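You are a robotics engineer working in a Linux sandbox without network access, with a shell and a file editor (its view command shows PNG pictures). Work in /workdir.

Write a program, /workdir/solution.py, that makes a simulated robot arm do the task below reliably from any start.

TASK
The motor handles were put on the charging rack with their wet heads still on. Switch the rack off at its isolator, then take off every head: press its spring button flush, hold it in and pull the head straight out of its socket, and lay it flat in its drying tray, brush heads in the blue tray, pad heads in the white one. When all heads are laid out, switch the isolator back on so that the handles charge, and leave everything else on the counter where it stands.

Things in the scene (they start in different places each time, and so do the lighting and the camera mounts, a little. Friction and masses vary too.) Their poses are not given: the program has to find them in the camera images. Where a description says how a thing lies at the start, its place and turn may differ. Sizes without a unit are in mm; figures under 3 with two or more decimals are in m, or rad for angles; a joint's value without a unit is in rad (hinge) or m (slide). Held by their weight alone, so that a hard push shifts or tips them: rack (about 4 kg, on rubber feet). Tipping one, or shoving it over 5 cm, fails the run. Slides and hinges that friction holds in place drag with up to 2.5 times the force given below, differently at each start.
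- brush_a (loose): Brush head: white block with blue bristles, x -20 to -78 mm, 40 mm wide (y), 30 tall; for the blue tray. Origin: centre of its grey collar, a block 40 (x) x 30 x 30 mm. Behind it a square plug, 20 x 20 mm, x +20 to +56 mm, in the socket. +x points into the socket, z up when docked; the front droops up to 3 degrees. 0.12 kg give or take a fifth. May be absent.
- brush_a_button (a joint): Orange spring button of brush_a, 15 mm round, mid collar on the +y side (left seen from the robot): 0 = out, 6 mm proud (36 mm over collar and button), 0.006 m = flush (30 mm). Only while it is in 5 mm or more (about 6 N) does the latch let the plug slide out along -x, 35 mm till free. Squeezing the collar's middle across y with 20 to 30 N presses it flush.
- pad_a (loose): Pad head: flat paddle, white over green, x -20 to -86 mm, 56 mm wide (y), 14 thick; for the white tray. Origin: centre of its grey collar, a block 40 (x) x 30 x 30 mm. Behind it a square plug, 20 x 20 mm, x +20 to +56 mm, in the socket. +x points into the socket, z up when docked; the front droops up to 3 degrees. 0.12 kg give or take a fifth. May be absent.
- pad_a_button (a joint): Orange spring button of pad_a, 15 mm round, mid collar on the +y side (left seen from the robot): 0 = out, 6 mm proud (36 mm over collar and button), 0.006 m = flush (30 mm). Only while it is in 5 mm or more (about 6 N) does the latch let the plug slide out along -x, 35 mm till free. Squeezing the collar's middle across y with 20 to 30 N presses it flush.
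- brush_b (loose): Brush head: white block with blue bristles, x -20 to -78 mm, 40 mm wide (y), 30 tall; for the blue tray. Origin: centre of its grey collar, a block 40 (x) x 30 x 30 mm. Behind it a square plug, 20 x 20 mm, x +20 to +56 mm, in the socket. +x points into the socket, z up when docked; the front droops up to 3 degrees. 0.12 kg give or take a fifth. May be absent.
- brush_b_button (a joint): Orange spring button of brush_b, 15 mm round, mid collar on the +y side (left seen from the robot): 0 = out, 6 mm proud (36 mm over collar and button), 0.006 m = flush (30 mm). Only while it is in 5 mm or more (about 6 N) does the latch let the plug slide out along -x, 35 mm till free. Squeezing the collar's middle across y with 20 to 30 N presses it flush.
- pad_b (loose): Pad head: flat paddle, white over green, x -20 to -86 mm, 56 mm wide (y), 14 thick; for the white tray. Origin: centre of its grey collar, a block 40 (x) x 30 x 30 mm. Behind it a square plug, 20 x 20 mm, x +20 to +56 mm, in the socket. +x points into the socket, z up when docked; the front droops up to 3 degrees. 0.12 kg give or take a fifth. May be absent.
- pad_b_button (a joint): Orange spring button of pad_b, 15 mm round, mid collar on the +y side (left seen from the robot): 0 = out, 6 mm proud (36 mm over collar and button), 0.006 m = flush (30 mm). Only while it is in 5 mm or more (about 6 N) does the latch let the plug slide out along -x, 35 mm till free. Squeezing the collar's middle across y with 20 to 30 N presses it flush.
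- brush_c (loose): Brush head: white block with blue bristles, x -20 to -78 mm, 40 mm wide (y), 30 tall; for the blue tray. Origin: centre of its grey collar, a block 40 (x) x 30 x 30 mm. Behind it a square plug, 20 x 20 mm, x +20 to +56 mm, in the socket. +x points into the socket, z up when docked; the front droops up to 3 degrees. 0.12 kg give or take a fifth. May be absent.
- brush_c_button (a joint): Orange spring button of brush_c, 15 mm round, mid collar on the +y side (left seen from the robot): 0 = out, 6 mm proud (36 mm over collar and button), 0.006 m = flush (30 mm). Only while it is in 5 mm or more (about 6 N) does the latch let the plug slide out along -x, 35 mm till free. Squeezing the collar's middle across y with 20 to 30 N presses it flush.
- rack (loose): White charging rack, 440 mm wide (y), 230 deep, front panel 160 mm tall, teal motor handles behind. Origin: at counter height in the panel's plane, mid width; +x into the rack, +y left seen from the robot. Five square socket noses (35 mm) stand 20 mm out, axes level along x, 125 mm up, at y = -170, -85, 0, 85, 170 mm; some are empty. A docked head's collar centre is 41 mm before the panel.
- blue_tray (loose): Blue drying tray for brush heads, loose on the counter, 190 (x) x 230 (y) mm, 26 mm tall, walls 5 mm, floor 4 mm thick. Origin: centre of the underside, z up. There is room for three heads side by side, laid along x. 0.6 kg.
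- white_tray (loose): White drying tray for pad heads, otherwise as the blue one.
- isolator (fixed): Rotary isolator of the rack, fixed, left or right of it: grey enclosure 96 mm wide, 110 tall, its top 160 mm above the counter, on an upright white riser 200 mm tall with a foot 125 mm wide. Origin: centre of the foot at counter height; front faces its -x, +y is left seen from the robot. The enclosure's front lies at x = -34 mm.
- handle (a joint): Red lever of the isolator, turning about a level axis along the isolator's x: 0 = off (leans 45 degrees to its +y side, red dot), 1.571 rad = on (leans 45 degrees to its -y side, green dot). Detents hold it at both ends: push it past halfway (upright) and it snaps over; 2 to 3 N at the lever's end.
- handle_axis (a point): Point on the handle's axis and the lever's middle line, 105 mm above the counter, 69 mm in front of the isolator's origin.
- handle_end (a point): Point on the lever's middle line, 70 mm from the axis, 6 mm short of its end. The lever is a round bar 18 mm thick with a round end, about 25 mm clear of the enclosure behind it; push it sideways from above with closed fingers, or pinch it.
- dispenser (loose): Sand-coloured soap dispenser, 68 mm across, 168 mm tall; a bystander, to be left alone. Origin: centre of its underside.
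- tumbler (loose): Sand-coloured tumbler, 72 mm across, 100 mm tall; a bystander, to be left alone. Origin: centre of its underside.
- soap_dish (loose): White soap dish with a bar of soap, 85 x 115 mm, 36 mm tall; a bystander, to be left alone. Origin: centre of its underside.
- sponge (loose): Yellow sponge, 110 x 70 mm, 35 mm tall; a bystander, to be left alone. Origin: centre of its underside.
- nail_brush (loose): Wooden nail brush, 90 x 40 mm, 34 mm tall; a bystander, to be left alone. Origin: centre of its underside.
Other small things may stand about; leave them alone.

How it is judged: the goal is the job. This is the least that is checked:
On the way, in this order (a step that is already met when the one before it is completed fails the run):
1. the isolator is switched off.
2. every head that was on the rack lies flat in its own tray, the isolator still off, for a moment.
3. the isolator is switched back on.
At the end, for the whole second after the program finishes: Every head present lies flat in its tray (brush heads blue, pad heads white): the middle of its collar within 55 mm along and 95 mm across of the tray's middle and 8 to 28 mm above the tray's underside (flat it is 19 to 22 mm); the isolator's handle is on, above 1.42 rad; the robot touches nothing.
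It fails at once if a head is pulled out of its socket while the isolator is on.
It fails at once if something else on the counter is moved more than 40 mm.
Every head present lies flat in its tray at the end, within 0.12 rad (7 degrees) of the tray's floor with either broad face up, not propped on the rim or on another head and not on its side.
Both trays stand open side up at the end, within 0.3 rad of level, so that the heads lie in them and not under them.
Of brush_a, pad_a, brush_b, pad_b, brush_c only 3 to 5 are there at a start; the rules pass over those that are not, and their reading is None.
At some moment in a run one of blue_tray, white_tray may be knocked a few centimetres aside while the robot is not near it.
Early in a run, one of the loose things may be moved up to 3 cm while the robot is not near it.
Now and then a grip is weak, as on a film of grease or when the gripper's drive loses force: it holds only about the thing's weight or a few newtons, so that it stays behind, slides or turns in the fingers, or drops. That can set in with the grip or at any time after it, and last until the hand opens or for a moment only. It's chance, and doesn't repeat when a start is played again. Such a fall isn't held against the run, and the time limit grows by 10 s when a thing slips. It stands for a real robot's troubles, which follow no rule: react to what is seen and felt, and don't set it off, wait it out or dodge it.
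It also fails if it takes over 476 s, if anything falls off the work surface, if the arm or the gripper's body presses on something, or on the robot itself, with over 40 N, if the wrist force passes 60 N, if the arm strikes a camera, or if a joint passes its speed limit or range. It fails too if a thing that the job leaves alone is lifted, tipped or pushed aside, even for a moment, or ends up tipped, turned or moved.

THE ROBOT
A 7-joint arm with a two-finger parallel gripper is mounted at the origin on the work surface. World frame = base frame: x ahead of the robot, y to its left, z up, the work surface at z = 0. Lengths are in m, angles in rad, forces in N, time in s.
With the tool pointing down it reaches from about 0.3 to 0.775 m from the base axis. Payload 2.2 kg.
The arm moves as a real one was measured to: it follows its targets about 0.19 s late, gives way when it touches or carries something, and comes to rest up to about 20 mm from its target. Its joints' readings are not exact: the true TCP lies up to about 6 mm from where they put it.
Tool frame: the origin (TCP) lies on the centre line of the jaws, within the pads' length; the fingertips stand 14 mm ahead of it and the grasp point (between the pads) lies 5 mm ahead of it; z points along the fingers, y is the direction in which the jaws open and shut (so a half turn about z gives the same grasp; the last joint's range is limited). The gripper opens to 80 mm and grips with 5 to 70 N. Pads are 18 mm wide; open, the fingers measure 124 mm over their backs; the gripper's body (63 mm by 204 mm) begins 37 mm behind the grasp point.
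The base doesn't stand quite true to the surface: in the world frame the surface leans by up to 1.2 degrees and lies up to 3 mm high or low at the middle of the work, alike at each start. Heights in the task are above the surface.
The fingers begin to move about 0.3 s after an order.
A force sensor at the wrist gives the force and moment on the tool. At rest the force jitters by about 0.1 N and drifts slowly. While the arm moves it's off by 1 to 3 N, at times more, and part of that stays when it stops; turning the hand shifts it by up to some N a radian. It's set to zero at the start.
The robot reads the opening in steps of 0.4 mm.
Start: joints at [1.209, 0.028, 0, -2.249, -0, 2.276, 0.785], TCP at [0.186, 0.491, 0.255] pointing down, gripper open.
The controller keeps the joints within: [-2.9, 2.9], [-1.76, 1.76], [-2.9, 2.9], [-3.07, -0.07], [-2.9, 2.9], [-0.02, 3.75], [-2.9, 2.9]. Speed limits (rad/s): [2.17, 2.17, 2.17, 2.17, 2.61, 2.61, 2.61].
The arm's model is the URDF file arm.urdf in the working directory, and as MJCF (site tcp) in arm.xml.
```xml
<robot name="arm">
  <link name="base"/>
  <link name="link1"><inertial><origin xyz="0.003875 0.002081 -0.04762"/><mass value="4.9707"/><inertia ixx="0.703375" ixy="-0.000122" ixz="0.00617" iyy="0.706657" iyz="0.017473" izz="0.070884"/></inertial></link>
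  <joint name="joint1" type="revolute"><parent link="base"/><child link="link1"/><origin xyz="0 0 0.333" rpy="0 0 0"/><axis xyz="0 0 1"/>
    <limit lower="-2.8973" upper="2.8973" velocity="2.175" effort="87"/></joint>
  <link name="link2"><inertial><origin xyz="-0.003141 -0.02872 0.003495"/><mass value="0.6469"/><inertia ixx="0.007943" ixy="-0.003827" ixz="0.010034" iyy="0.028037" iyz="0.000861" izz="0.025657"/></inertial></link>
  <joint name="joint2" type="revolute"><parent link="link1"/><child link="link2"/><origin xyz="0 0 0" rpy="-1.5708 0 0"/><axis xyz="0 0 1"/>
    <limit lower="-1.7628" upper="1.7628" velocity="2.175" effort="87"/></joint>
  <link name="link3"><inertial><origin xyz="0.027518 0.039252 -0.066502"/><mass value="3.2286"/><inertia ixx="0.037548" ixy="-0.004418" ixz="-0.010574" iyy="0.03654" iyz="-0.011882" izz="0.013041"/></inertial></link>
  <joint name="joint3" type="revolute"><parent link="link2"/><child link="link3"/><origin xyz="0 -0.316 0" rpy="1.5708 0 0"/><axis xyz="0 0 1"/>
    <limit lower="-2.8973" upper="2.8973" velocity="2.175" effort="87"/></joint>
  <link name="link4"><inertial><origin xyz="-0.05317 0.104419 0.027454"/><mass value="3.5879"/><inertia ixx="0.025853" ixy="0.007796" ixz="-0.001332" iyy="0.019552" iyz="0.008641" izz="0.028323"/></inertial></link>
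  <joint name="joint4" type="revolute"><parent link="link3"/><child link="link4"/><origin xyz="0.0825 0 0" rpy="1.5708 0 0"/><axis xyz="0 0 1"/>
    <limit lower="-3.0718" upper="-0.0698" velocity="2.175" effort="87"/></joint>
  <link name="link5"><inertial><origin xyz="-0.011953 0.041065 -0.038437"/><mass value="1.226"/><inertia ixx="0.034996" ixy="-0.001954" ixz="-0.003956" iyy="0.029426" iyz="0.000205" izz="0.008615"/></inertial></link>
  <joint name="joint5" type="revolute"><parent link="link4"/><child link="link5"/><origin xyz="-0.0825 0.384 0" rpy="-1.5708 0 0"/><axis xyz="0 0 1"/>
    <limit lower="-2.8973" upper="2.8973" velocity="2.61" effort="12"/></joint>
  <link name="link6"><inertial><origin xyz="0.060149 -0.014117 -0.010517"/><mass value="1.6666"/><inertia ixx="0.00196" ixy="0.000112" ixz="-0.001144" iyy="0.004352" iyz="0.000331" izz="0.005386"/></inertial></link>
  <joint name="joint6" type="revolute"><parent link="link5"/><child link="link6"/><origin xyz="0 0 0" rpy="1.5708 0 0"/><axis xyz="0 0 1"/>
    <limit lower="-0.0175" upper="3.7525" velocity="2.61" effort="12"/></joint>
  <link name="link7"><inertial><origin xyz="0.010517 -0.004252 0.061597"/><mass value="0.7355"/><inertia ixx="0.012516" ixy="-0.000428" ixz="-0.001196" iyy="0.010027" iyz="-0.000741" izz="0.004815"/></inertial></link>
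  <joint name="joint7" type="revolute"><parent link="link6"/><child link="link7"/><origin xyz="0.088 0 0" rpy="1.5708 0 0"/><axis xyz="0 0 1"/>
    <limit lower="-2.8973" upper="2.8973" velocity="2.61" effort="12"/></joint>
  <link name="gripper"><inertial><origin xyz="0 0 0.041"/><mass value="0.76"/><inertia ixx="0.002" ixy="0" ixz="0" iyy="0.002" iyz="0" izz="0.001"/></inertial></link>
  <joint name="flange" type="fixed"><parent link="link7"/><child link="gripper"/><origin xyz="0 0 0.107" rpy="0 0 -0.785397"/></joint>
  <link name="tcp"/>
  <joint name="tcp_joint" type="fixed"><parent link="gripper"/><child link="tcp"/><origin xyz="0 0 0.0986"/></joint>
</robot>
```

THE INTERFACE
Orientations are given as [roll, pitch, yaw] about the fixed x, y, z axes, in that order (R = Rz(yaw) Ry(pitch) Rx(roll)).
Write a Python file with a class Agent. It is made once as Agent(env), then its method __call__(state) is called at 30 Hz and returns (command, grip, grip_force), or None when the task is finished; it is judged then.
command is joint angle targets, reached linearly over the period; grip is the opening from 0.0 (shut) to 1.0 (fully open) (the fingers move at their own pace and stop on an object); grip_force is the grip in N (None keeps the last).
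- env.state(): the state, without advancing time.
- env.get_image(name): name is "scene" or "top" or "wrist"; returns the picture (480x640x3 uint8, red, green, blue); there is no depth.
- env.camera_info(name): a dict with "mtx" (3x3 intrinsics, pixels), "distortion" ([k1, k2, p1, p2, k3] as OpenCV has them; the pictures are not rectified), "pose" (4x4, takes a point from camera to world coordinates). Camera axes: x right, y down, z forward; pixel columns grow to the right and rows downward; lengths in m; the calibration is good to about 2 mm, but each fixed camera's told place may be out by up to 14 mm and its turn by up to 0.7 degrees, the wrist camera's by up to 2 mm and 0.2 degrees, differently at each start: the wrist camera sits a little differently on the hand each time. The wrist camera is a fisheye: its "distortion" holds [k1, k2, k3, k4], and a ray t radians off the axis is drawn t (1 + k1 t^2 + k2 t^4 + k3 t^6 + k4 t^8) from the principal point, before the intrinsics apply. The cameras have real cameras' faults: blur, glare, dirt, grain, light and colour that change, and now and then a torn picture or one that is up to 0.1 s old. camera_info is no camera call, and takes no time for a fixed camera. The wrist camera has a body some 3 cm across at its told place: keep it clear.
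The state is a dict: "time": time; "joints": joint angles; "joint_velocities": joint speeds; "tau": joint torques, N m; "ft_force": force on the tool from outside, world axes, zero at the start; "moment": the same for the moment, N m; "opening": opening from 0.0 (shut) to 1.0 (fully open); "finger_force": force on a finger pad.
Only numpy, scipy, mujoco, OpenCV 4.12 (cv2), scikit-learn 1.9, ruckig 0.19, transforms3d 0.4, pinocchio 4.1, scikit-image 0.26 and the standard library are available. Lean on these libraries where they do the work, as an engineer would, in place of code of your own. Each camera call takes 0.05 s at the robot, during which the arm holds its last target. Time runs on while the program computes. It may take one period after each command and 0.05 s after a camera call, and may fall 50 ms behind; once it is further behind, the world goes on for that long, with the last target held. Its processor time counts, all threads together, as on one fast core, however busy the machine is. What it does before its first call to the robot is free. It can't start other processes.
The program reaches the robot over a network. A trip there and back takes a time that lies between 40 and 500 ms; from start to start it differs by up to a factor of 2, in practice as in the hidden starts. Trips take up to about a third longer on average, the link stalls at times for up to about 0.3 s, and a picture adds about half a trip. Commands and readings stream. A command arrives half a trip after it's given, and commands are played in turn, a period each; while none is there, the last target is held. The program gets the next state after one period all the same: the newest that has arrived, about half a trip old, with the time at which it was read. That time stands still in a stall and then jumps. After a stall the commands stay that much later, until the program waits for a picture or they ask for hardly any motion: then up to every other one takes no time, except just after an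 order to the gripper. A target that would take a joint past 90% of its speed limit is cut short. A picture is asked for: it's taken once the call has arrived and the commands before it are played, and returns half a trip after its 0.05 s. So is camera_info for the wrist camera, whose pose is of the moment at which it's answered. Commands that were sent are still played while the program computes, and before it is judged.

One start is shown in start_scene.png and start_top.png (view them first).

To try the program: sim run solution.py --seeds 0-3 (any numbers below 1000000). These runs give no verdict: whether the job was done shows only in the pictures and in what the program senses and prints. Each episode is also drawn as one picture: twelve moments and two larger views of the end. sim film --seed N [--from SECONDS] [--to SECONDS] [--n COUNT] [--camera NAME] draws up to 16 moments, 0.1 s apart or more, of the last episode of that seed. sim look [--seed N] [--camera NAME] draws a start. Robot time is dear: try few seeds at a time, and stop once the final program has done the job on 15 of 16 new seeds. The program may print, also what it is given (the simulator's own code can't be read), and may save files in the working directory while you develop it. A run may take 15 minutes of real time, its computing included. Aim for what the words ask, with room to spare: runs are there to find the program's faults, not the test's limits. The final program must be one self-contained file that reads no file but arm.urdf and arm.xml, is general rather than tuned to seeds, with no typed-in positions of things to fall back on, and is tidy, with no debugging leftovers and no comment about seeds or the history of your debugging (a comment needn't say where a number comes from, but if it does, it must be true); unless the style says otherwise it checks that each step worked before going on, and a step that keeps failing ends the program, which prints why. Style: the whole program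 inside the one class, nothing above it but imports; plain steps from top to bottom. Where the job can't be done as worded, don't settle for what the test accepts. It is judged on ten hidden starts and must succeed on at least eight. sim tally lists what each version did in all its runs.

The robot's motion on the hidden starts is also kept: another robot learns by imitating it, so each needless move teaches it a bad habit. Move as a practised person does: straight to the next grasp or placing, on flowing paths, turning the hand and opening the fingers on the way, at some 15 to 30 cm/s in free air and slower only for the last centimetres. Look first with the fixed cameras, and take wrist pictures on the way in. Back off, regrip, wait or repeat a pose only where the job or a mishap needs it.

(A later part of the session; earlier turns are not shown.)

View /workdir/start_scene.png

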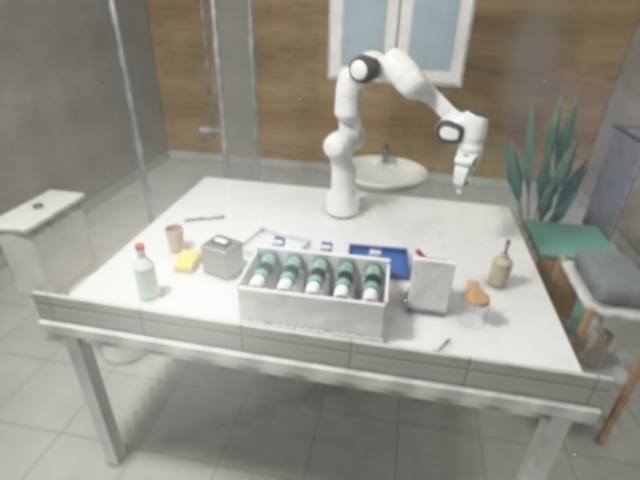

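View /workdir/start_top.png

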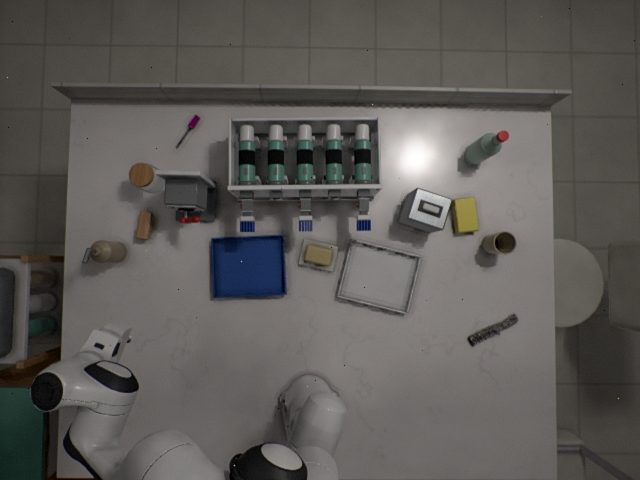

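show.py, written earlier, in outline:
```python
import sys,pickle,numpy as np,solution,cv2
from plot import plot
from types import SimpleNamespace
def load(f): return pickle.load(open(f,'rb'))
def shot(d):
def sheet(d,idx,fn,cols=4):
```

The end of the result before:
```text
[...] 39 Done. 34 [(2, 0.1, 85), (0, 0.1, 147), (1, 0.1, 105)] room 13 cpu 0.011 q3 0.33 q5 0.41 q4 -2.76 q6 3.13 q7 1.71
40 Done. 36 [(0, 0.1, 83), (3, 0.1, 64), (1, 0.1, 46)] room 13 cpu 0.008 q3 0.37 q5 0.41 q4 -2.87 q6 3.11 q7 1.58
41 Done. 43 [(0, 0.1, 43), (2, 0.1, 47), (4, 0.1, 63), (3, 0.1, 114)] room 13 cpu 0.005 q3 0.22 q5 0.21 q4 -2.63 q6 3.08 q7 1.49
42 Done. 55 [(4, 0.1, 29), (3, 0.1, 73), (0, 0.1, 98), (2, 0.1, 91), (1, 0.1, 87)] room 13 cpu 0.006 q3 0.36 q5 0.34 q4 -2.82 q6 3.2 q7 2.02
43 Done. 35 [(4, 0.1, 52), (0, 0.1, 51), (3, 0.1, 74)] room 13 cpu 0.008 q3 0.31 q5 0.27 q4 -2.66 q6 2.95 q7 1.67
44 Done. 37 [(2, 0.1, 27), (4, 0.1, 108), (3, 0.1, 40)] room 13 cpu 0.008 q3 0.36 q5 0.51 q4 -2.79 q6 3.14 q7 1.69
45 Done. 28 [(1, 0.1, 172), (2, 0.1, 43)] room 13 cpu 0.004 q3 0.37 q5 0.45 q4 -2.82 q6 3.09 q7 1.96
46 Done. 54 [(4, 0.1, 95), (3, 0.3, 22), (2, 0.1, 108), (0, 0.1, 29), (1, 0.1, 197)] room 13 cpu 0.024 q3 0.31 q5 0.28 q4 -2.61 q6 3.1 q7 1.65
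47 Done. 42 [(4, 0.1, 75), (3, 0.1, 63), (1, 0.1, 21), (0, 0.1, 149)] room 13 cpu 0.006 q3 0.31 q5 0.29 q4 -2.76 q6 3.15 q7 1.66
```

```bash
cd /workdir; cat > summ.py <<'E'
import sys,pickle,re,numpy as np
from show import *
for f in sys.argv[1:]:
    d=load(f); Q={}
    for e in d['ev']:
        m=re.match(r'\s+(search|refine) (\S+) .*q=(\S+)',e)
        if m: Q.setdefault(m[1][0]+':'+m[2],[]).append(m[3])
    L=d['log'];t=np.array([l[0]['time'] for l in L]);ff=np.array([l[0]['finger_force'] for l in L]);gap=np.array([l[0]['opening']*80 for l in L]);cmd=np.array([l[2] for l in L])
    weak=(cmd==0)&(gap>5)&(gap<40)&(ff<26); F=np.array([l[0]['ft_force'] for l in L]); from scipy.signal import medfilt
    Fm=np.linalg.norm(medfilt(F,(5,1)),axis=1); runs=[(round(t[i],1),int(np.argmin(weak[i:])),round(ff[i+4],1),round(gap[i+4],1)) for i in range(1,len(t)-6) if weak[i:i+6].all() and not weak[i-1]]
    print(f,'Fmed',Fm.max().round(1),'@',t[Fm.argmax()].round(1),'weak',[tuple(map(float,r)) for r in runs])
    for k,v in Q.items():
        if len(v)<45: print('   ',k,' '.join(v))
    E=np.array([[float(x) for x in re.search(r'err=\[(.*)\]',e)[1].split()] for e in d['ev'] if e.startswith('shot')]); print('    max err',abs(E).max(0))
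E
cat > fin.sh <<'E'
#!/bin/bash
# end views of the given film pictures, side by side
python - "$@" <<'P'
import sys,cv2,numpy as np
ims=[]
for f in sys.argv[1:]:
    im=cv2.imread(f)[675:]; im=np.hstack([im[100:400,0:600],cv2.resize(im[130:350,680:1120],(600,300),interpolation=cv2.INTER_CUBIC)]); cv2.putText(im,f.split('_')[-1][:-4],(5,290),0,.9,(0,0,255),2); ims.append(im)
cv2.imwrite('fin.png',np.vstack(ims))
P
E
chmod +x fin.sh; sim run dev.py --seeds 10,11,15,46 | tee out.txt; python summ.py $(grep -o '/workdir/data/r_.*' out.txt); ./fin.sh $(grep -o '/workdir/pics.*' out.txt)
```

View /workdir/fin.png

```text
seed 10: ran (48.24 s, 1.06 s of it while the program computed)
  peaks (forces smoothed over 0.04 s; joint_speed as a share of its limit): {'wrist_N': 12.57, 'joint_speed': 0.48}
  printed:
    Done. Heads laid out: pad, brush, pad
    /workdir/data/r_22137155_733.pkl
seed 11: ran (72.64 s, 1.13 s of it while the program computed)
  peaks (forces smoothed over 0.04 s; joint_speed as a share of its limit): {'wrist_N': 16.85, 'joint_speed': 0.44}
  printed:
    The grip on the head in socket 4 did not hold; looking at it again.
    Done. Heads laid out: brush, pad, brush, pad, brush
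    /workdir/data/r_22137162_732.pkl
seed 15: ran (49.73 s, 1.32 s of it while the program computed)
  peaks (forces smoothed over 0.04 s; joint_speed as a share of its limit): {'wrist_N': 9.85, 'joint_speed': 0.5}
  printed:
    Done. Heads laid out: brush, brush, brush
    /workdir/data/r_22137156_731.pkl
seed 46: ran (74.23 s, 1.28 s of it while the program computed)
  peaks (forces smoothed over 0.04 s; joint_speed as a share of its limit): {'wrist_N': 10.1, 'joint_speed': 0.46}
  printed:
    Done. Heads laid out: brush, pad, brush, pad, brush
    /workdir/data/r_22137128_734.pkl
seed 10 drawn, picture: /workdir/pics/film_8_10.png
seed 11 drawn, picture: /workdir/pics/film_8_11.png
seed 15 drawn, picture: /workdir/pics/film_8_15.png
seed 46 drawn, picture: /workdir/pics/film_8_46.png
4 run
/workdir/data/r_22137155_733.pkl Fmed 12.5 @ 44.6 weak [(2.2, 11.0, 0.0, 25.6), (42.8, 11.0, 0.0, 26.0)]
    s:find_rack 0.68
    r:find_rack 0.89
    s:find_isolator 0.73 0.14
    s:find_trays 0.98 0.45
    s:read_socket 0.34 0.01 0.33 0.03 0.47 0.30 0.12 0.46 0.38 0.08 0.42 0.34
    s:measure_isolator 0.58
    r:measure_isolator 0.59
    s:measure_rack 0.69 0.68 0.66
    r:measure_rack 0.74 0.74 0.68
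    s:fit_tray 0.52 0.89 0.55
    r:fit_tray 0.67 0.50 0.47
    r:fit 0.74 0.77 0.73
    r:lies_at 0.79 0.77 0.80
    max err [1.584 2.162 2.237 3.462 2.431 3.163]
/workdir/data/r_22137162_732.pkl Fmed 15.5 @ 55.0 weak [(2.0, 10.0, 0.0, 23.7), (11.2, 36.0, 4.0, 34.1), (67.3, 10.0, 0.0, 23.7)]
    s:find_rack 0.66
    r:find_rack 0.73
    s:find_isolator 0.60 0.17
    s:find_trays 1.04 0.66
    s:read_socket 0.20 0.45 0.33 0.39 0.12 0.45 0.50 0.43 0.40 0.43 0.47 0.44 0.35 0.43 0.42 0.42 0.35 0.40
    s:measure_isolator 0.56
    r:measure_isolator 0.56
    s:measure_rack 0.59 0.68 0.72 0.66 0.68 0.70
    r:measure_rack 0.78 0.70 0.75 0.74 0.79 0.79
    s:find_in_socket 0.61
    r:find_in_socket 0.68
    s:fit_tray 0.87 0.53 0.90 0.54 0.82
    r:fit_tray 0.49 0.55 0.61 0.52 0.46
    r:fit 0.79 0.75 0.76 0.73 0.76
    r:lies_at 0.86 0.77 0.82 0.81 0.85
    max err [ 2.946  3.439  3.939  3.614 21.153  2.962]
/workdir/data/r_22137156_731.pkl Fmed 10.1 @ 5.7 weak [(2.4, 11.0, 0.0, 26.4), (44.0, 10.0, 0.0, 23.7)]
    s:find_rack 0.75
    r:find_rack 0.87
    s:find_isolator 0.62 0.07
    s:find_trays 1.05 0.70
    s:read_socket 0.49 0.34 0.02 0.03 0.53 0.07 0.08 0.48 0.57 0.45 0.05 0.44
    s:measure_isolator 0.57
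    r:measure_isolator 0.70
    s:measure_rack 0.65 0.72 0.76
    r:measure_rack 0.78 0.77 0.83
    s:fit_tray 0.89 0.82 0.78
    r:fit_tray 0.55 0.42 0.55
    r:lies_at 0.78 0.77 0.71
    max err [1.59  1.877 1.937 5.348 3.346 4.083]
/workdir/data/r_22137128_734.pkl Fmed 7.7 @ 17.7 weak [(2.4, 10.0, 0.0, 24.9), (65.8, 11.0, 0.0, 26.0)]
    s:find_rack 0.67
    r:find_rack 0.78
    s:find_isolator 0.67 0.12
    s:find_trays 1.04 0.55
    s:read_socket 0.43 0.46 0.49 0.33 0.50 0.40 0.44 0.42 0.35 0.44 0.28 0.35 0.44 0.39 0.34 0.46 0.39
    s:measure_isolator 0.48
    r:measure_isolator 0.61
    s:measure_rack 0.62 0.69 0.72 0.72 0.75
    r:measure_rack 0.67 0.73 0.76 0.77 0.77
    s:fit_tray 0.83 0.48 0.74 0.50 0.67
    r:fit_tray 0.38 0.76 0.61 0.71 0.43
    r:fit 0.76 0.69 0.77 0.73 0.79
    r:lies_at 0.73 0.78 0.73 0.70 0.73
    max err [0.91  1.697 2.972 7.012 3.938 4.121]
```

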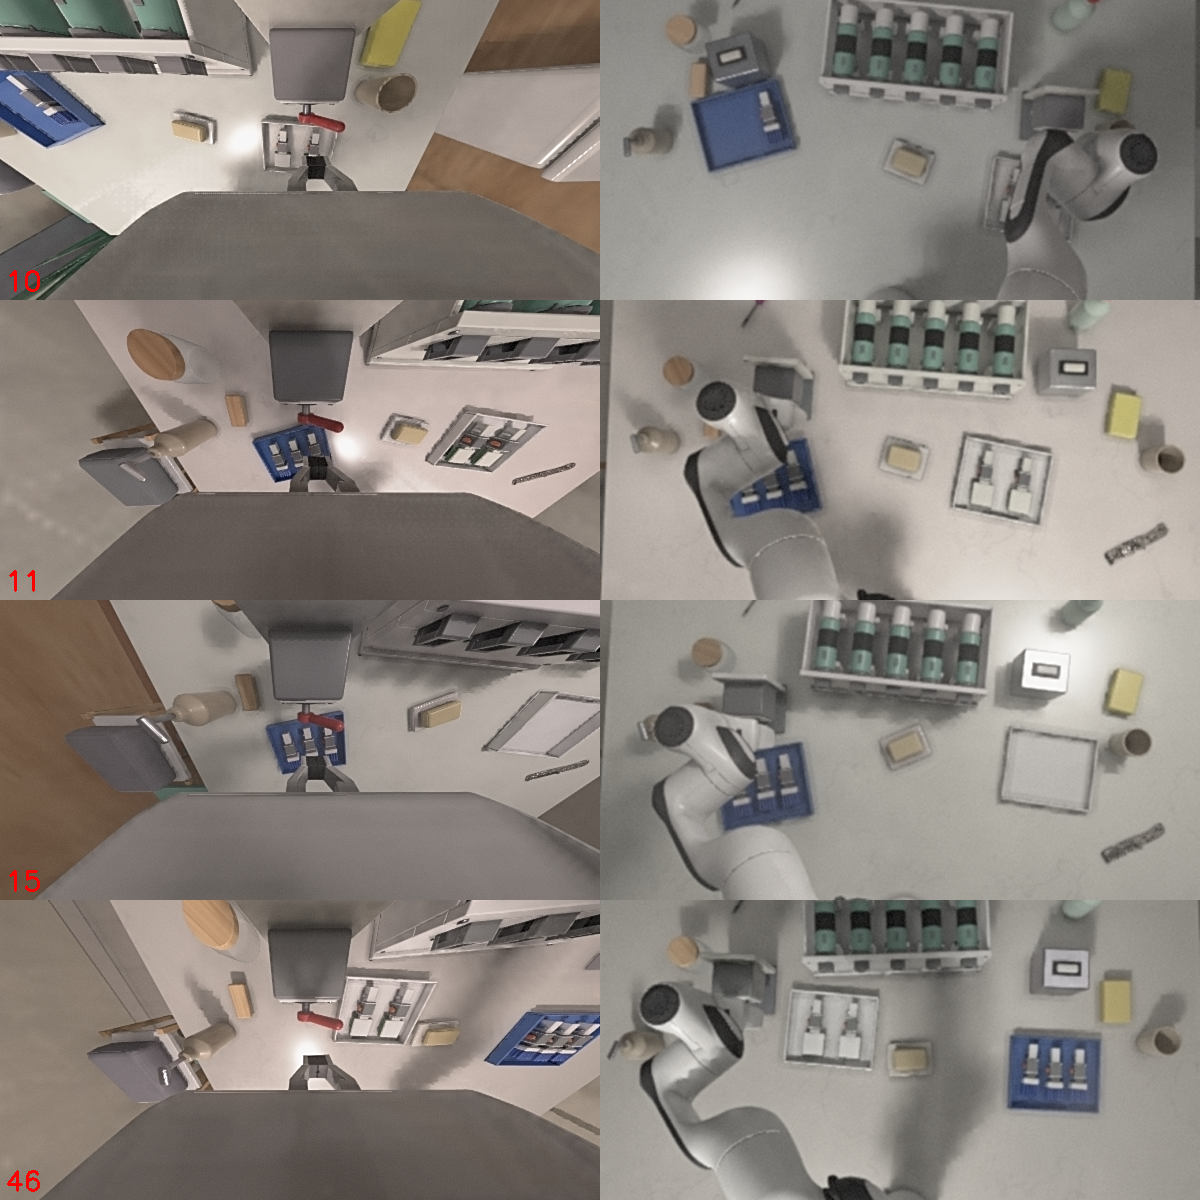

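```bash
cd /workdir; python show.py data/r_22137155_733.pkl 36 48; cp m.png ma.png; python show.py data/r_22137162_732.pkl 46 70; python -c "
import pickle;print('\n'.join(e for e in pickle.load(open('data/r_22137162_732.pkl','rb'))['ev'] if 'read_s' not in e))"
```

View /workdir/ma.png

View /workdir/m.png

```text
shot 0 t=0.5 by job err=[-0.002  0.001  0.002  0.     0.003  0.004] v=0.001 gap=80.0
   search find_rack [614. -60.   0.] [ 0.   0.  -5.7] q=0.66 0.18s
   refine find_rack [610.7 -59.9  -0. ] [-0.  -0.  -5.1] q=0.73 0.01s
   search find_isolator [588.9 311.9   0. ] [ 0.   0.  -2.9] q=0.60 0.09s
   search find_isolator [ 900.3 -487.7    0. ] [0.  0.  8.6] q=0.17 0.11s
   search find_trays [359.4 353.8  -0. ] [ 0.   0.  14.3] q=1.04 0.14s
   search find_trays [ 327.4 -254.2   -0. ] [  0.    0.  -11.5] q=0.66 0.15s
shot 1 t=3.4 by measure_isolator err=[ 1.212  0.01  -0.424 -0.982  2.868 -1.295] v=0.001 gap=0.4
   search measure_isolator [608.9 307.9   0. ] [ 0.   0.  -5.7] q=0.56 0.09s
   refine measure_isolator [610.6 309.2  -5.9] [-0.1 -0.1 -4.3] q=0.56 0.01s
shot 2 t=6.6 by switch err=[-0.247  0.732 -0.058  2.189  0.372  2.148] v=0.002 gap=0.4
shot 3 t=9.1 by measure_rack err=[-0.144 -0.414 -0.303 -0.468  1.092  1.445] v=0.002 gap=62.0
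   search measure_rack [623.4 -62.6  -6. ] [-0.  -0.  -5.1] q=0.59 0.06s
   refine measure_rack [624.6 -64.5   1.1] [-0.6 -0.1 -5.8] q=0.78 0.01s
shot 4 t=14.6 by measure_rack err=[ -2.946  -2.702  -3.939  -3.147 -21.153  -0.24 ] v=0.002 gap=62.0
   search measure_rack [624.6 -64.5   1.1] [-0.6 -0.1 -5.8] q=0.68 0.09s
   refine measure_rack [624.7 -64.9   1.1] [-0.6 -0.1 -5.8] q=0.70 0.02s
   search find_in_socket [590.6  24.9 122.1] [-0.6 -0.1 -5.8] q=0.61 0.03s
   refine find_in_socket [589.5  25.3 120.5] [-0.7 -3.1 -5.6] q=0.68 0.01s
shot 5 t=19.9 by measure_tray err=[ 0.176  0.023 -1.17  -1.202 -1.718 -0.245] v=0.001 gap=29.8
   search fit_tray [384.7 351.1  -6. ] [ 0.   0.  14.3] q=0.87 0.14s
   refine fit_tray [384.5 353.1  -6. ] [-0.   0.  13.3] q=0.49 0.02s
   refine fit [379.1 283.3 167.3] [-0.1  1.1 14.3] q=0.79 0.01s
shot 6 t=22.4 by lay_in_tray err=[-0.362  0.357  0.402 -0.947 -0.206 -0.798] v=0.003 gap=50.1
   refine lies_at [408.3 288.3  12.4] [-0.2 -0.3 12.6] q=0.86 0.01s
shot 7 t=24.9 by measure_rack err=[ 0.435 -1.161 -0.849 -2.352 -0.925 -0.131] v=0.002 gap=62.0
   search measure_rack [624.7 -64.9   1.1] [-0.6 -0.1 -5.8] q=0.72 0.07s
   refine measure_rack [624.9 -64.6   1.3] [-0.7 -0.2 -5.8] q=0.75 0.02s
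shot 8 t=30.5 by measure_tray err=[-0.418  0.028 -0.496  0.602  1.532  1.348] v=0.001 gap=29.8
   search fit_tray [ 380.7 -253.4   -6. ] [  0.    0.  -11.5] q=0.53 0.15s
   refine fit_tray [ 382.5 -253.1   -6. ] [ -0.   -0.  -11.3] q=0.55 0.02s
   refine fit [ 336.5 -203.5  165.8] [ -0.    2.6 -11.5] q=0.75 0.01s
shot 9 t=32.9 by lay_in_tray err=[0.165 1.535 1.565 1.773 1.044 0.535] v=0.001 gap=50.1
   refine lies_at [ 400.4 -207.4   15.3] [  0.   -0.4 -11.8] q=0.77 0.01s
shot 10 t=35.2 by measure_rack err=[-0.043  0.08  -0.687  1.294 -2.777  0.077] v=0.002 gap=62.0
   search measure_rack [624.9 -67.6   1.3] [-0.7 -0.2 -5.8] q=0.66 0.08s
   refine measure_rack [625.8 -66.    0.2] [-0.7 -0.3 -5.9] q=0.74 0.02s
shot 11 t=41.3 by measure_tray err=[-0.661  1.07  -0.16  -0.408 -1.165 -0.887] v=0.003 gap=29.8
   search fit_tray [381.  356.6  -6. ] [-0.   0.  13.3] q=0.90 0.16s
   refine fit_tray [378.9 353.5  -6. ] [-0.   0.  13.2] q=0.61 0.02s
   refine fit [363.1 345.2 167. ] [-0.1  2.7 13.2] q=0.76 0.01s
shot 12 t=43.7 by lay_in_tray err=[-0.441 -0.213  0.16  -2.929 -1.047 -1.319] v=0.003 gap=50.1
   refine lies_at [388.1 348.7  12.4] [-0.2 -0.  12.5] q=0.82 0.01s
shot 13 t=47.6 by measure_rack err=[-0.015 -0.246 -0.075  0.051 -0.094  2.962] v=0.007 gap=62.0
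   search measure_rack [625.8 -66.    0.2] [-0.7 -0.3 -5.9] q=0.68 0.10s
   refine measure_rack [626.6 -65.3  -0.5] [-0.5 -0.4 -5.9] q=0.79 0.03s
shot 14 t=52.3 by measure_tray err=[-0.542 -0.482  0.08   0.19   0.652 -0.67 ] v=0.002 gap=29.8
   search fit_tray [ 382.5 -256.6   -6. ] [ -0.   -0.  -11.3] q=0.54 0.14s
   refine fit_tray [ 382.3 -257.2   -6. ] [ -0.    0.  -12.2] q=0.52 0.02s
   refine fit [ 350.7 -293.2  167.8] [ -0.    2.8 -11.4] q=0.73 0.01s
shot 15 t=54.7 by lay_in_tray err=[ 1.427  3.439  3.802  3.614  1.388 -2.698] v=0.002 gap=50.1
   refine lies_at [ 380.8 -304.5   16.5] [ -0.1  -0.6 -12.6] q=0.81 0.02s
shot 16 t=57.5 by measure_rack err=[ 0.193  0.776 -0.494  0.409 -0.952 -0.138] v=0.003 gap=62.0
   search measure_rack [626.6 -65.3  -0.5] [-0.5 -0.4 -5.9] q=0.70 0.11s
   refine measure_rack [626.4 -65.6   0.6] [-0.7 -0.6 -5.9] q=0.79 0.04s
shot 17 t=63.5 by measure_tray err=[ 0.088  0.062  0.075 -1.702 -0.707 -2.714] v=0.006 gap=29.8
   search fit_tray [382.4 357.   -6. ] [-0.   0.  13.2] q=0.82 0.18s
   refine fit_tray [381.8 357.9  -6. ] [-0.   0.  12.4] q=0.46 0.02s
   refine fit [344.3 403.9 168. ] [-0.2  4.  13. ] q=0.76 0.01s
shot 18 t=65.9 by lay_in_tray err=[-0.738 -0.526  0.051 -3.1   -1.355 -1.178] v=0.003 gap=50.1
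   refine lies_at [377.4 412.4  12.1] [-0.1  0.3 11.7] q=0.85 0.01s
shot 19 t=70.1 by switch err=[ 0.744 -0.198 -1.615 -1.283 -3.654 -1.924] v=0.002 gap=0.4
```

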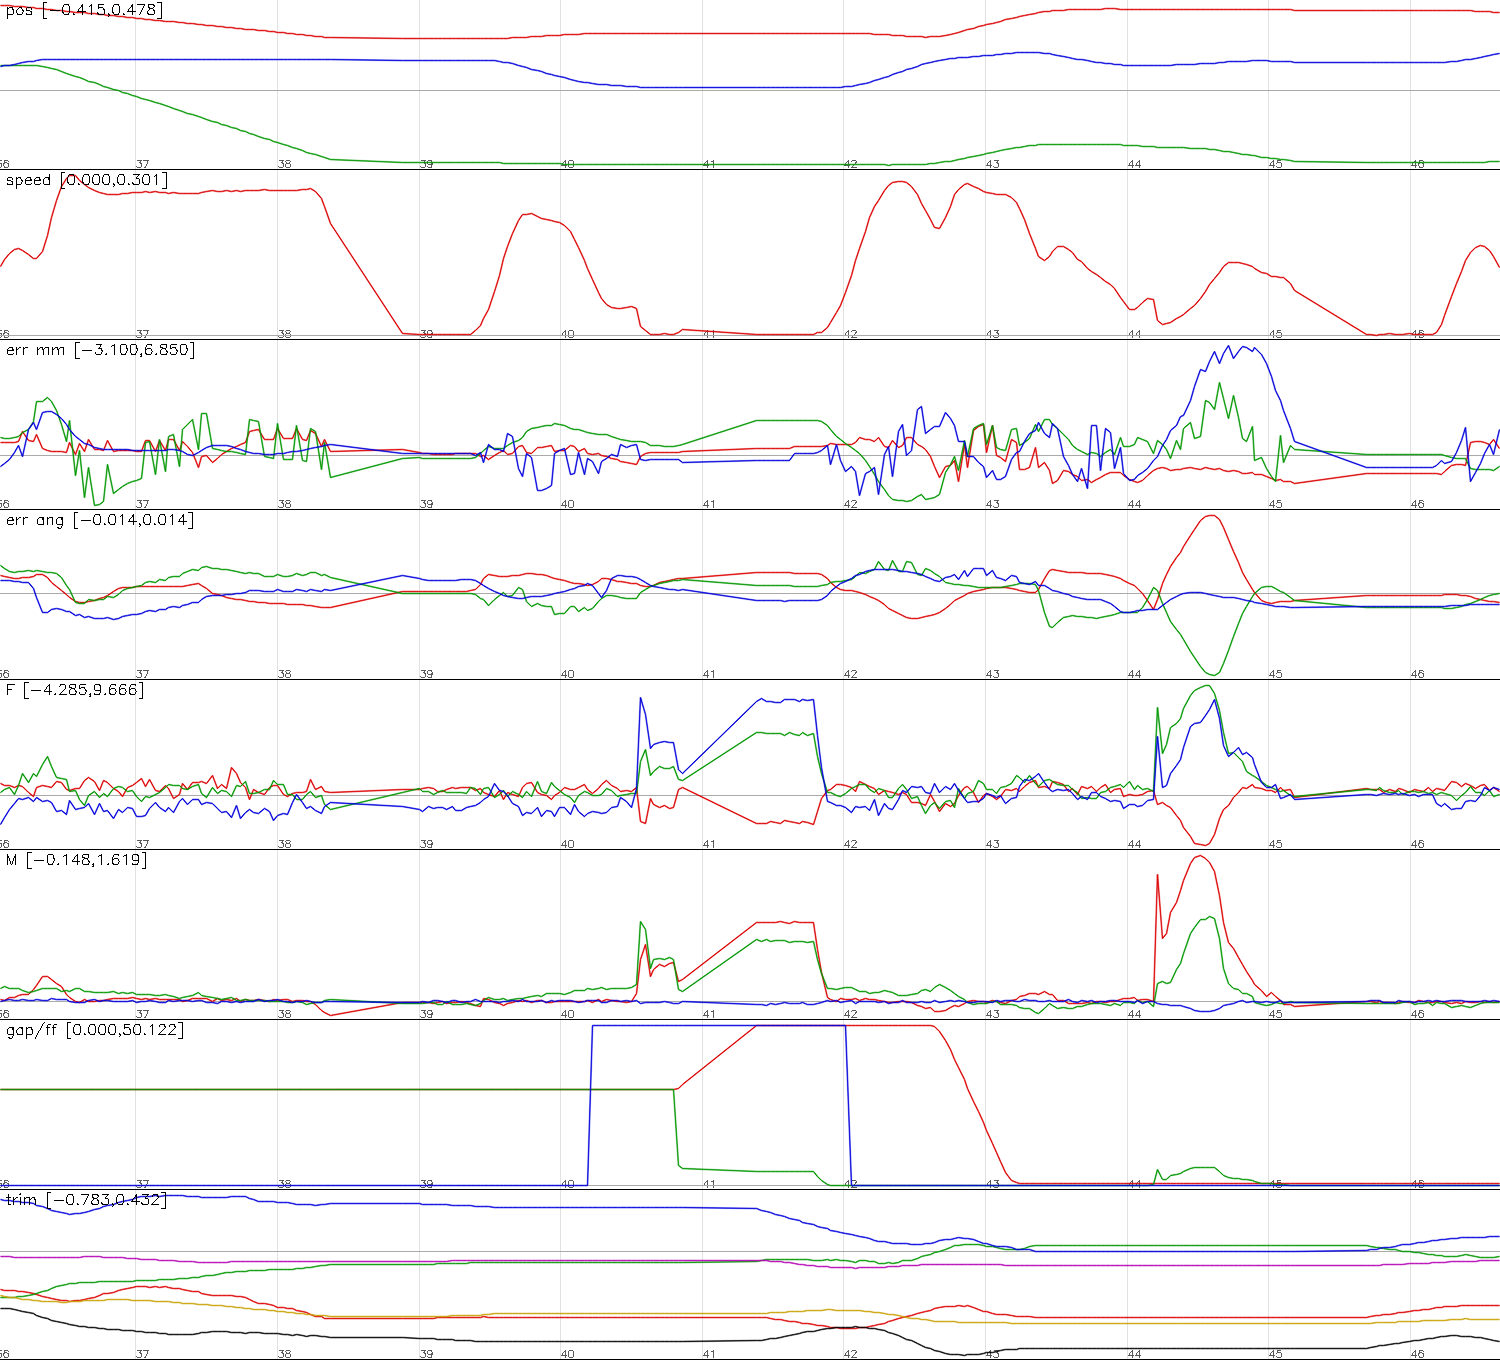

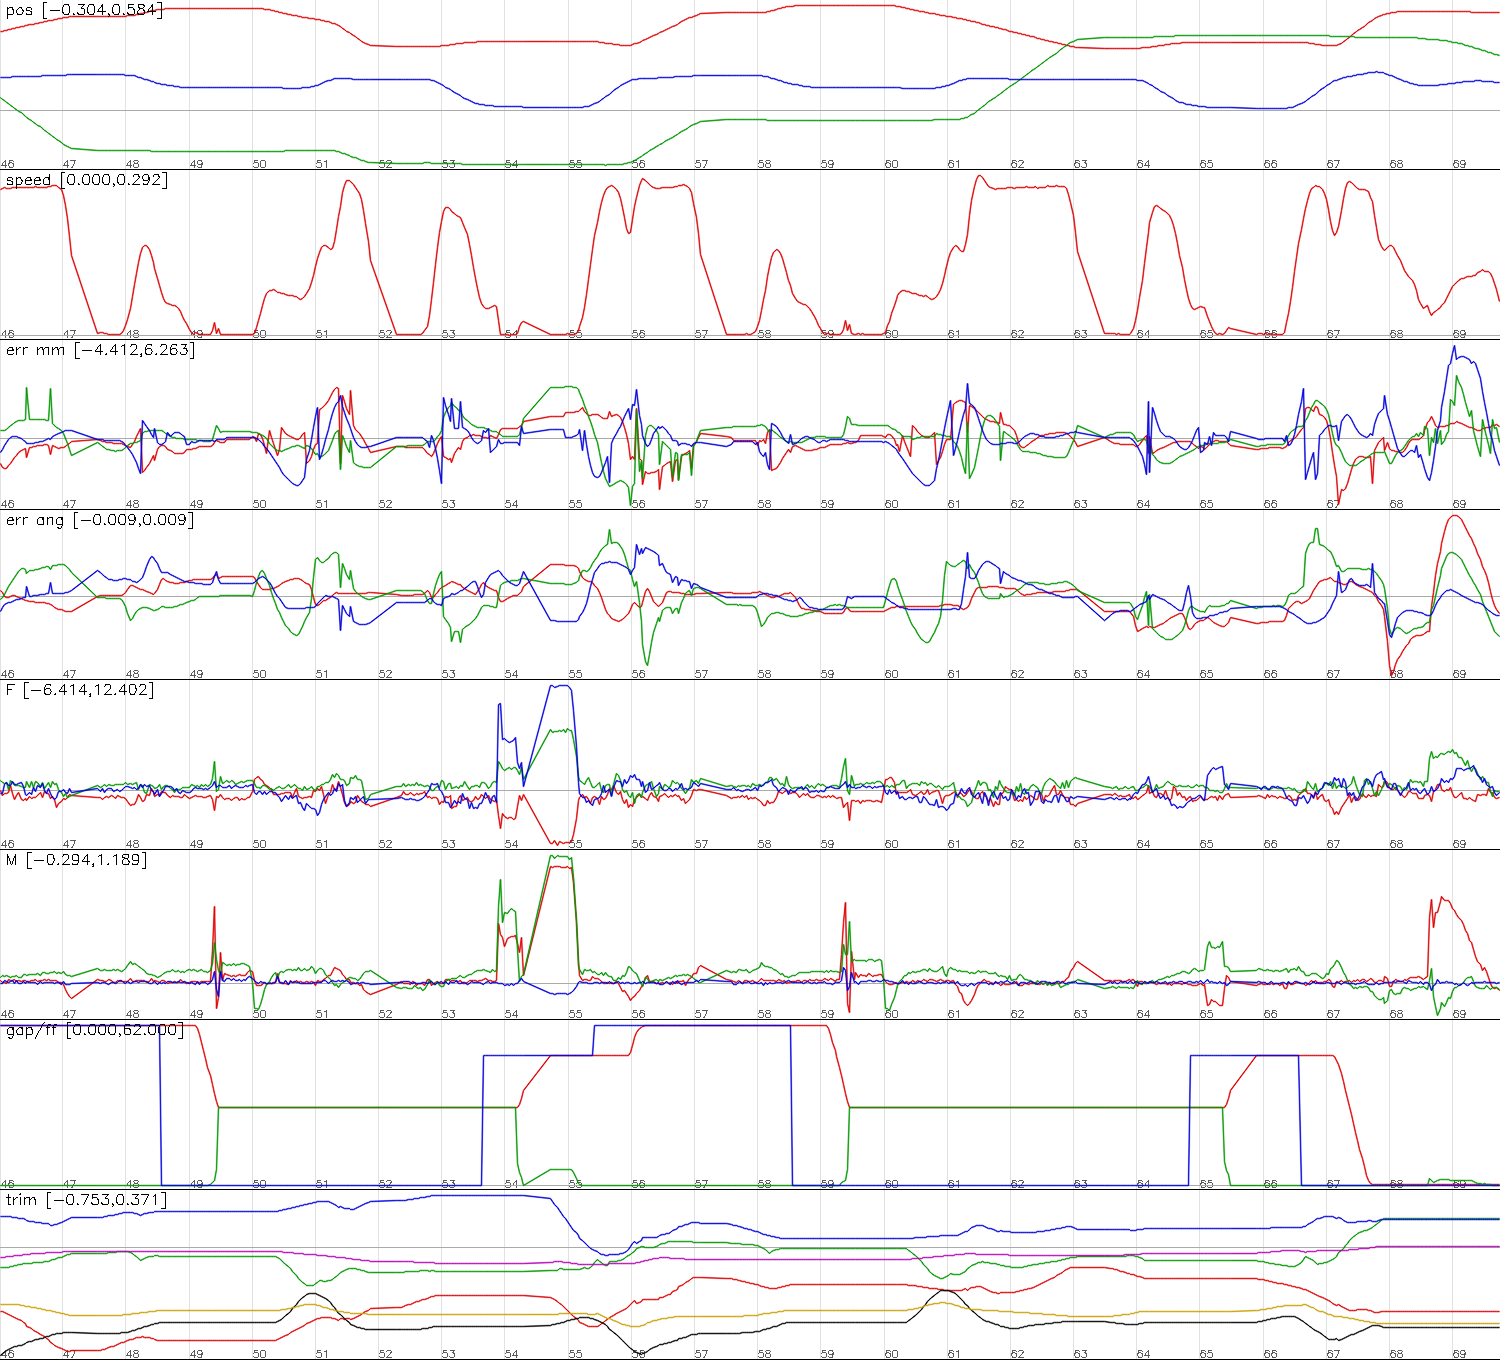

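```bash
cd /workdir; cat > t13.py <<'E'
from show import *
import glob
for f in ['r_22137155_733','r_22137162_732','r_22137156_731','r_22137128_734']:
    d=load(f'data/{f}.pkl'); L=d['log']; names=[e.split()[4] for e in d['ev'] if e.startswith('shot')]; print(f)
    for i,n in enumerate(names):
        if n!='measure_tray': continue
        s=shot(d['shots'][i]); w=d['shots'][i+1]['world']; hand=A.hand_of(s.state['joints']); kind=min(w['trays'],key=lambda k:np.linalg.norm(w['trays'][k][:2,3]-hand[:2])); T=w['trays'][kind].copy(); R=w['rack']
        zr=R[2,3]+R[2,1]*((T-R)[:3,3]@R[:3,1]); 
        seg=L[d['shots'][i]['i']:d['shots'][i+1]['i']]; Z=np.array([A.hand_of(l[0]['joints'])[2] for l in seg]); Fz=np.array([l[0]['ft_force'][2] for l in seg]); k=np.argmax((Fz-np.median(Fz[:20])>2.5)&(Z<.04))
        zc=(Z[k]-.019-(0.124-0.1245))*1e3 if k else np.nan
        out=[]
        for z0 in (zr-.004,zr,zr+.004):
            T[2,3]=z0; P,q=A.refine(s,A.whole(A.tray_model[kind]),T,[.004,.004,.005,1e-4,1e-4,.03],(4,3,2,2)); out.append((round(P[2,3]*1e3,1),round(q,2)))
        level = s.tool @ A.frame([0, 0, 0.005], roll=np.pi) @ A.frame([0, 0, 0], pitch=.1); hz=[]
        for hw in (15,14.5,14):
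            m=A.model([(-20,20,-hw,hw,-hw,hw,None),(20,56,-10,10,-10,10,None)]); P,q=A.refine(s,A.whole(m),level,[0.004, 0.001, 0.003, 0.01, 0.08, 0.01], (8, 5, 3, 2)); hz.append(np.r_[(np.linalg.inv(level)@P)[:3,3]*1e3,q].round(2).tolist())
        print('  ',kind,'rackplane %.1f contact %.1f lowest %.1f'%(zr*1e3,zc,Z.min()*1e3-18.5),np.array(out).tolist(),hz)
E
python t13.py
```

```text
r_22137155_733
   pad rackplane 0.7 contact 0.5 lowest -0.2 [[-2.1, 0.78], [-1.9, 0.79], [4.0, 0.7]] [[-0.54, 1.37, 0.32, 0.6], [-0.19, 1.67, 0.01, 0.68], [-0.22, 1.68, 0.25, 0.66]]
   brush rackplane -2.7 contact 0.1 lowest -1.3 [[-7.8, 0.5], [-5.0, 0.5], [1.3, 0.55]] [[-0.1, 1.4, -1.23, 0.79], [-0.12, 1.49, -1.38, 0.82], [-0.14, 1.47, -1.45, 0.78]]
   pad rackplane 1.7 contact 1.9 lowest 1.7 [[-1.9, 0.61], [-1.8, 0.6], [3.2, 0.57]] [[-1.18, 1.14, 0.66, 0.67], [0.1, 1.24, -0.54, 0.78], [0.0, 1.32, -1.04, 0.73]]
r_22137162_732
   brush rackplane -3.3 contact -3.3 lowest -6.7 [[-6.6, 0.5], [-6.0, 0.5], [1.3, 0.43]] [[2.99, -0.07, 0.46, 0.79], [2.88, -0.13, 1.0, 0.77], [3.1, 0.18, 0.66, 0.79]]
   pad rackplane 3.9 contact 1.1 lowest -0.4 [[-0.1, 0.59], [0.6, 0.59], [3.9, 0.52]] [[-0.09, -0.15, -0.91, 0.72], [-0.02, 0.35, -0.68, 0.6], [0.11, 0.71, 0.29, 0.62]]
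   brush rackplane -4.9 contact -1.2 lowest -4.2 [[-7.3, 0.62], [-6.8, 0.64], [-5.0, 0.64]] [[0.14, 0.05, -0.32, 0.72], [0.03, 0.12, -1.11, 0.79], [0.16, 0.32, -0.2, 0.81]]
   pad rackplane 1.4 contact 0.3 lowest -0.8 [[-2.4, 0.67], [-2.2, 0.66], [2.8, 0.6]] [[-0.6, 0.08, -0.38, 0.71], [-0.74, 0.09, -1.08, 0.73], [-0.78, 0.05, -0.78, 0.74]]
   brush rackplane -4.4 contact -1.8 lowest -4.7 [[-2.6, 0.58], [-2.4, 0.56], [-1.8, 0.53]] [[-0.15, -0.0, -0.06, 0.75], [-0.14, 0.2, -0.4, 0.75], [-0.04, 0.43, -0.06, 0.74]]
r_22137156_731
   brush rackplane 0.6 contact 1.5 lowest -1.2 [[-3.5, 0.57], [-1.0, 0.49], [1.7, 0.5]] [[1.2, 1.7, 1.64, 0.53], [-0.06, 1.55, -2.47, 0.56], [-0.09, 1.48, -2.31, 0.55]]
   brush rackplane -1.1 contact 0.7 lowest -2.2 [[-1.9, 0.48], [-1.1, 0.49], [0.3, 0.52]] [[0.25, 1.71, -1.6, 0.72], [0.24, 1.69, -1.94, 0.71], [0.23, 1.57, -1.82, 0.64]]
   brush rackplane -1.6 contact 0.3 lowest -2.0 [[-4.0, 0.56], [-3.8, 0.57], [1.0, 0.52]] [[-0.77, 1.47, 0.05, 0.54], [-0.64, 1.67, -0.31, 0.52], [-1.24, 0.87, -1.02, 0.32]]
r_22137128_734
   brush rackplane 3.6 contact 7.2 lowest 4.5 [[-1.1, 0.46], [0.9, 0.48], [2.7, 0.45]] [[0.19, 0.59, 0.04, 0.64], [0.79, 0.69, -2.32, 0.7], [0.75, 0.63, -2.53, 0.75]]
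   pad rackplane 0.1 contact 0.7 lowest 0.1 [[-4.0, 0.77], [-3.9, 0.77], [-3.8, 0.77]] [[0.2, 0.21, -1.03, 0.75], [0.35, 0.32, -0.78, 0.73], [0.02, 0.36, -1.83, 0.71]]
   brush rackplane 4.6 contact 6.2 lowest 3.1 [[1.5, 0.64], [1.8, 0.62], [6.0, 0.47]] [[-0.33, 0.43, -0.5, 0.74], [-0.45, 0.46, -1.31, 0.74], [-0.43, 0.46, -1.17, 0.75]]
   pad rackplane -0.9 contact -1.1 lowest -1.4 [[-4.1, 0.72], [-4.0, 0.72], [-3.9, 0.72]] [[-0.63, 0.58, -0.5, 0.69], [-0.69, 0.7, -0.94, 0.77], [-0.69, 0.66, -0.59, 0.7]]
   brush rackplane 4.8 contact 8.1 lowest 4.2 [[-0.6, 0.45], [3.2, 0.45], [8.5, 0.51]] [[-0.13, 0.48, -0.96, 0.75], [-0.26, 0.48, -1.34, 0.7], [-0.34, 0.42, -1.6, 0.75]]
```

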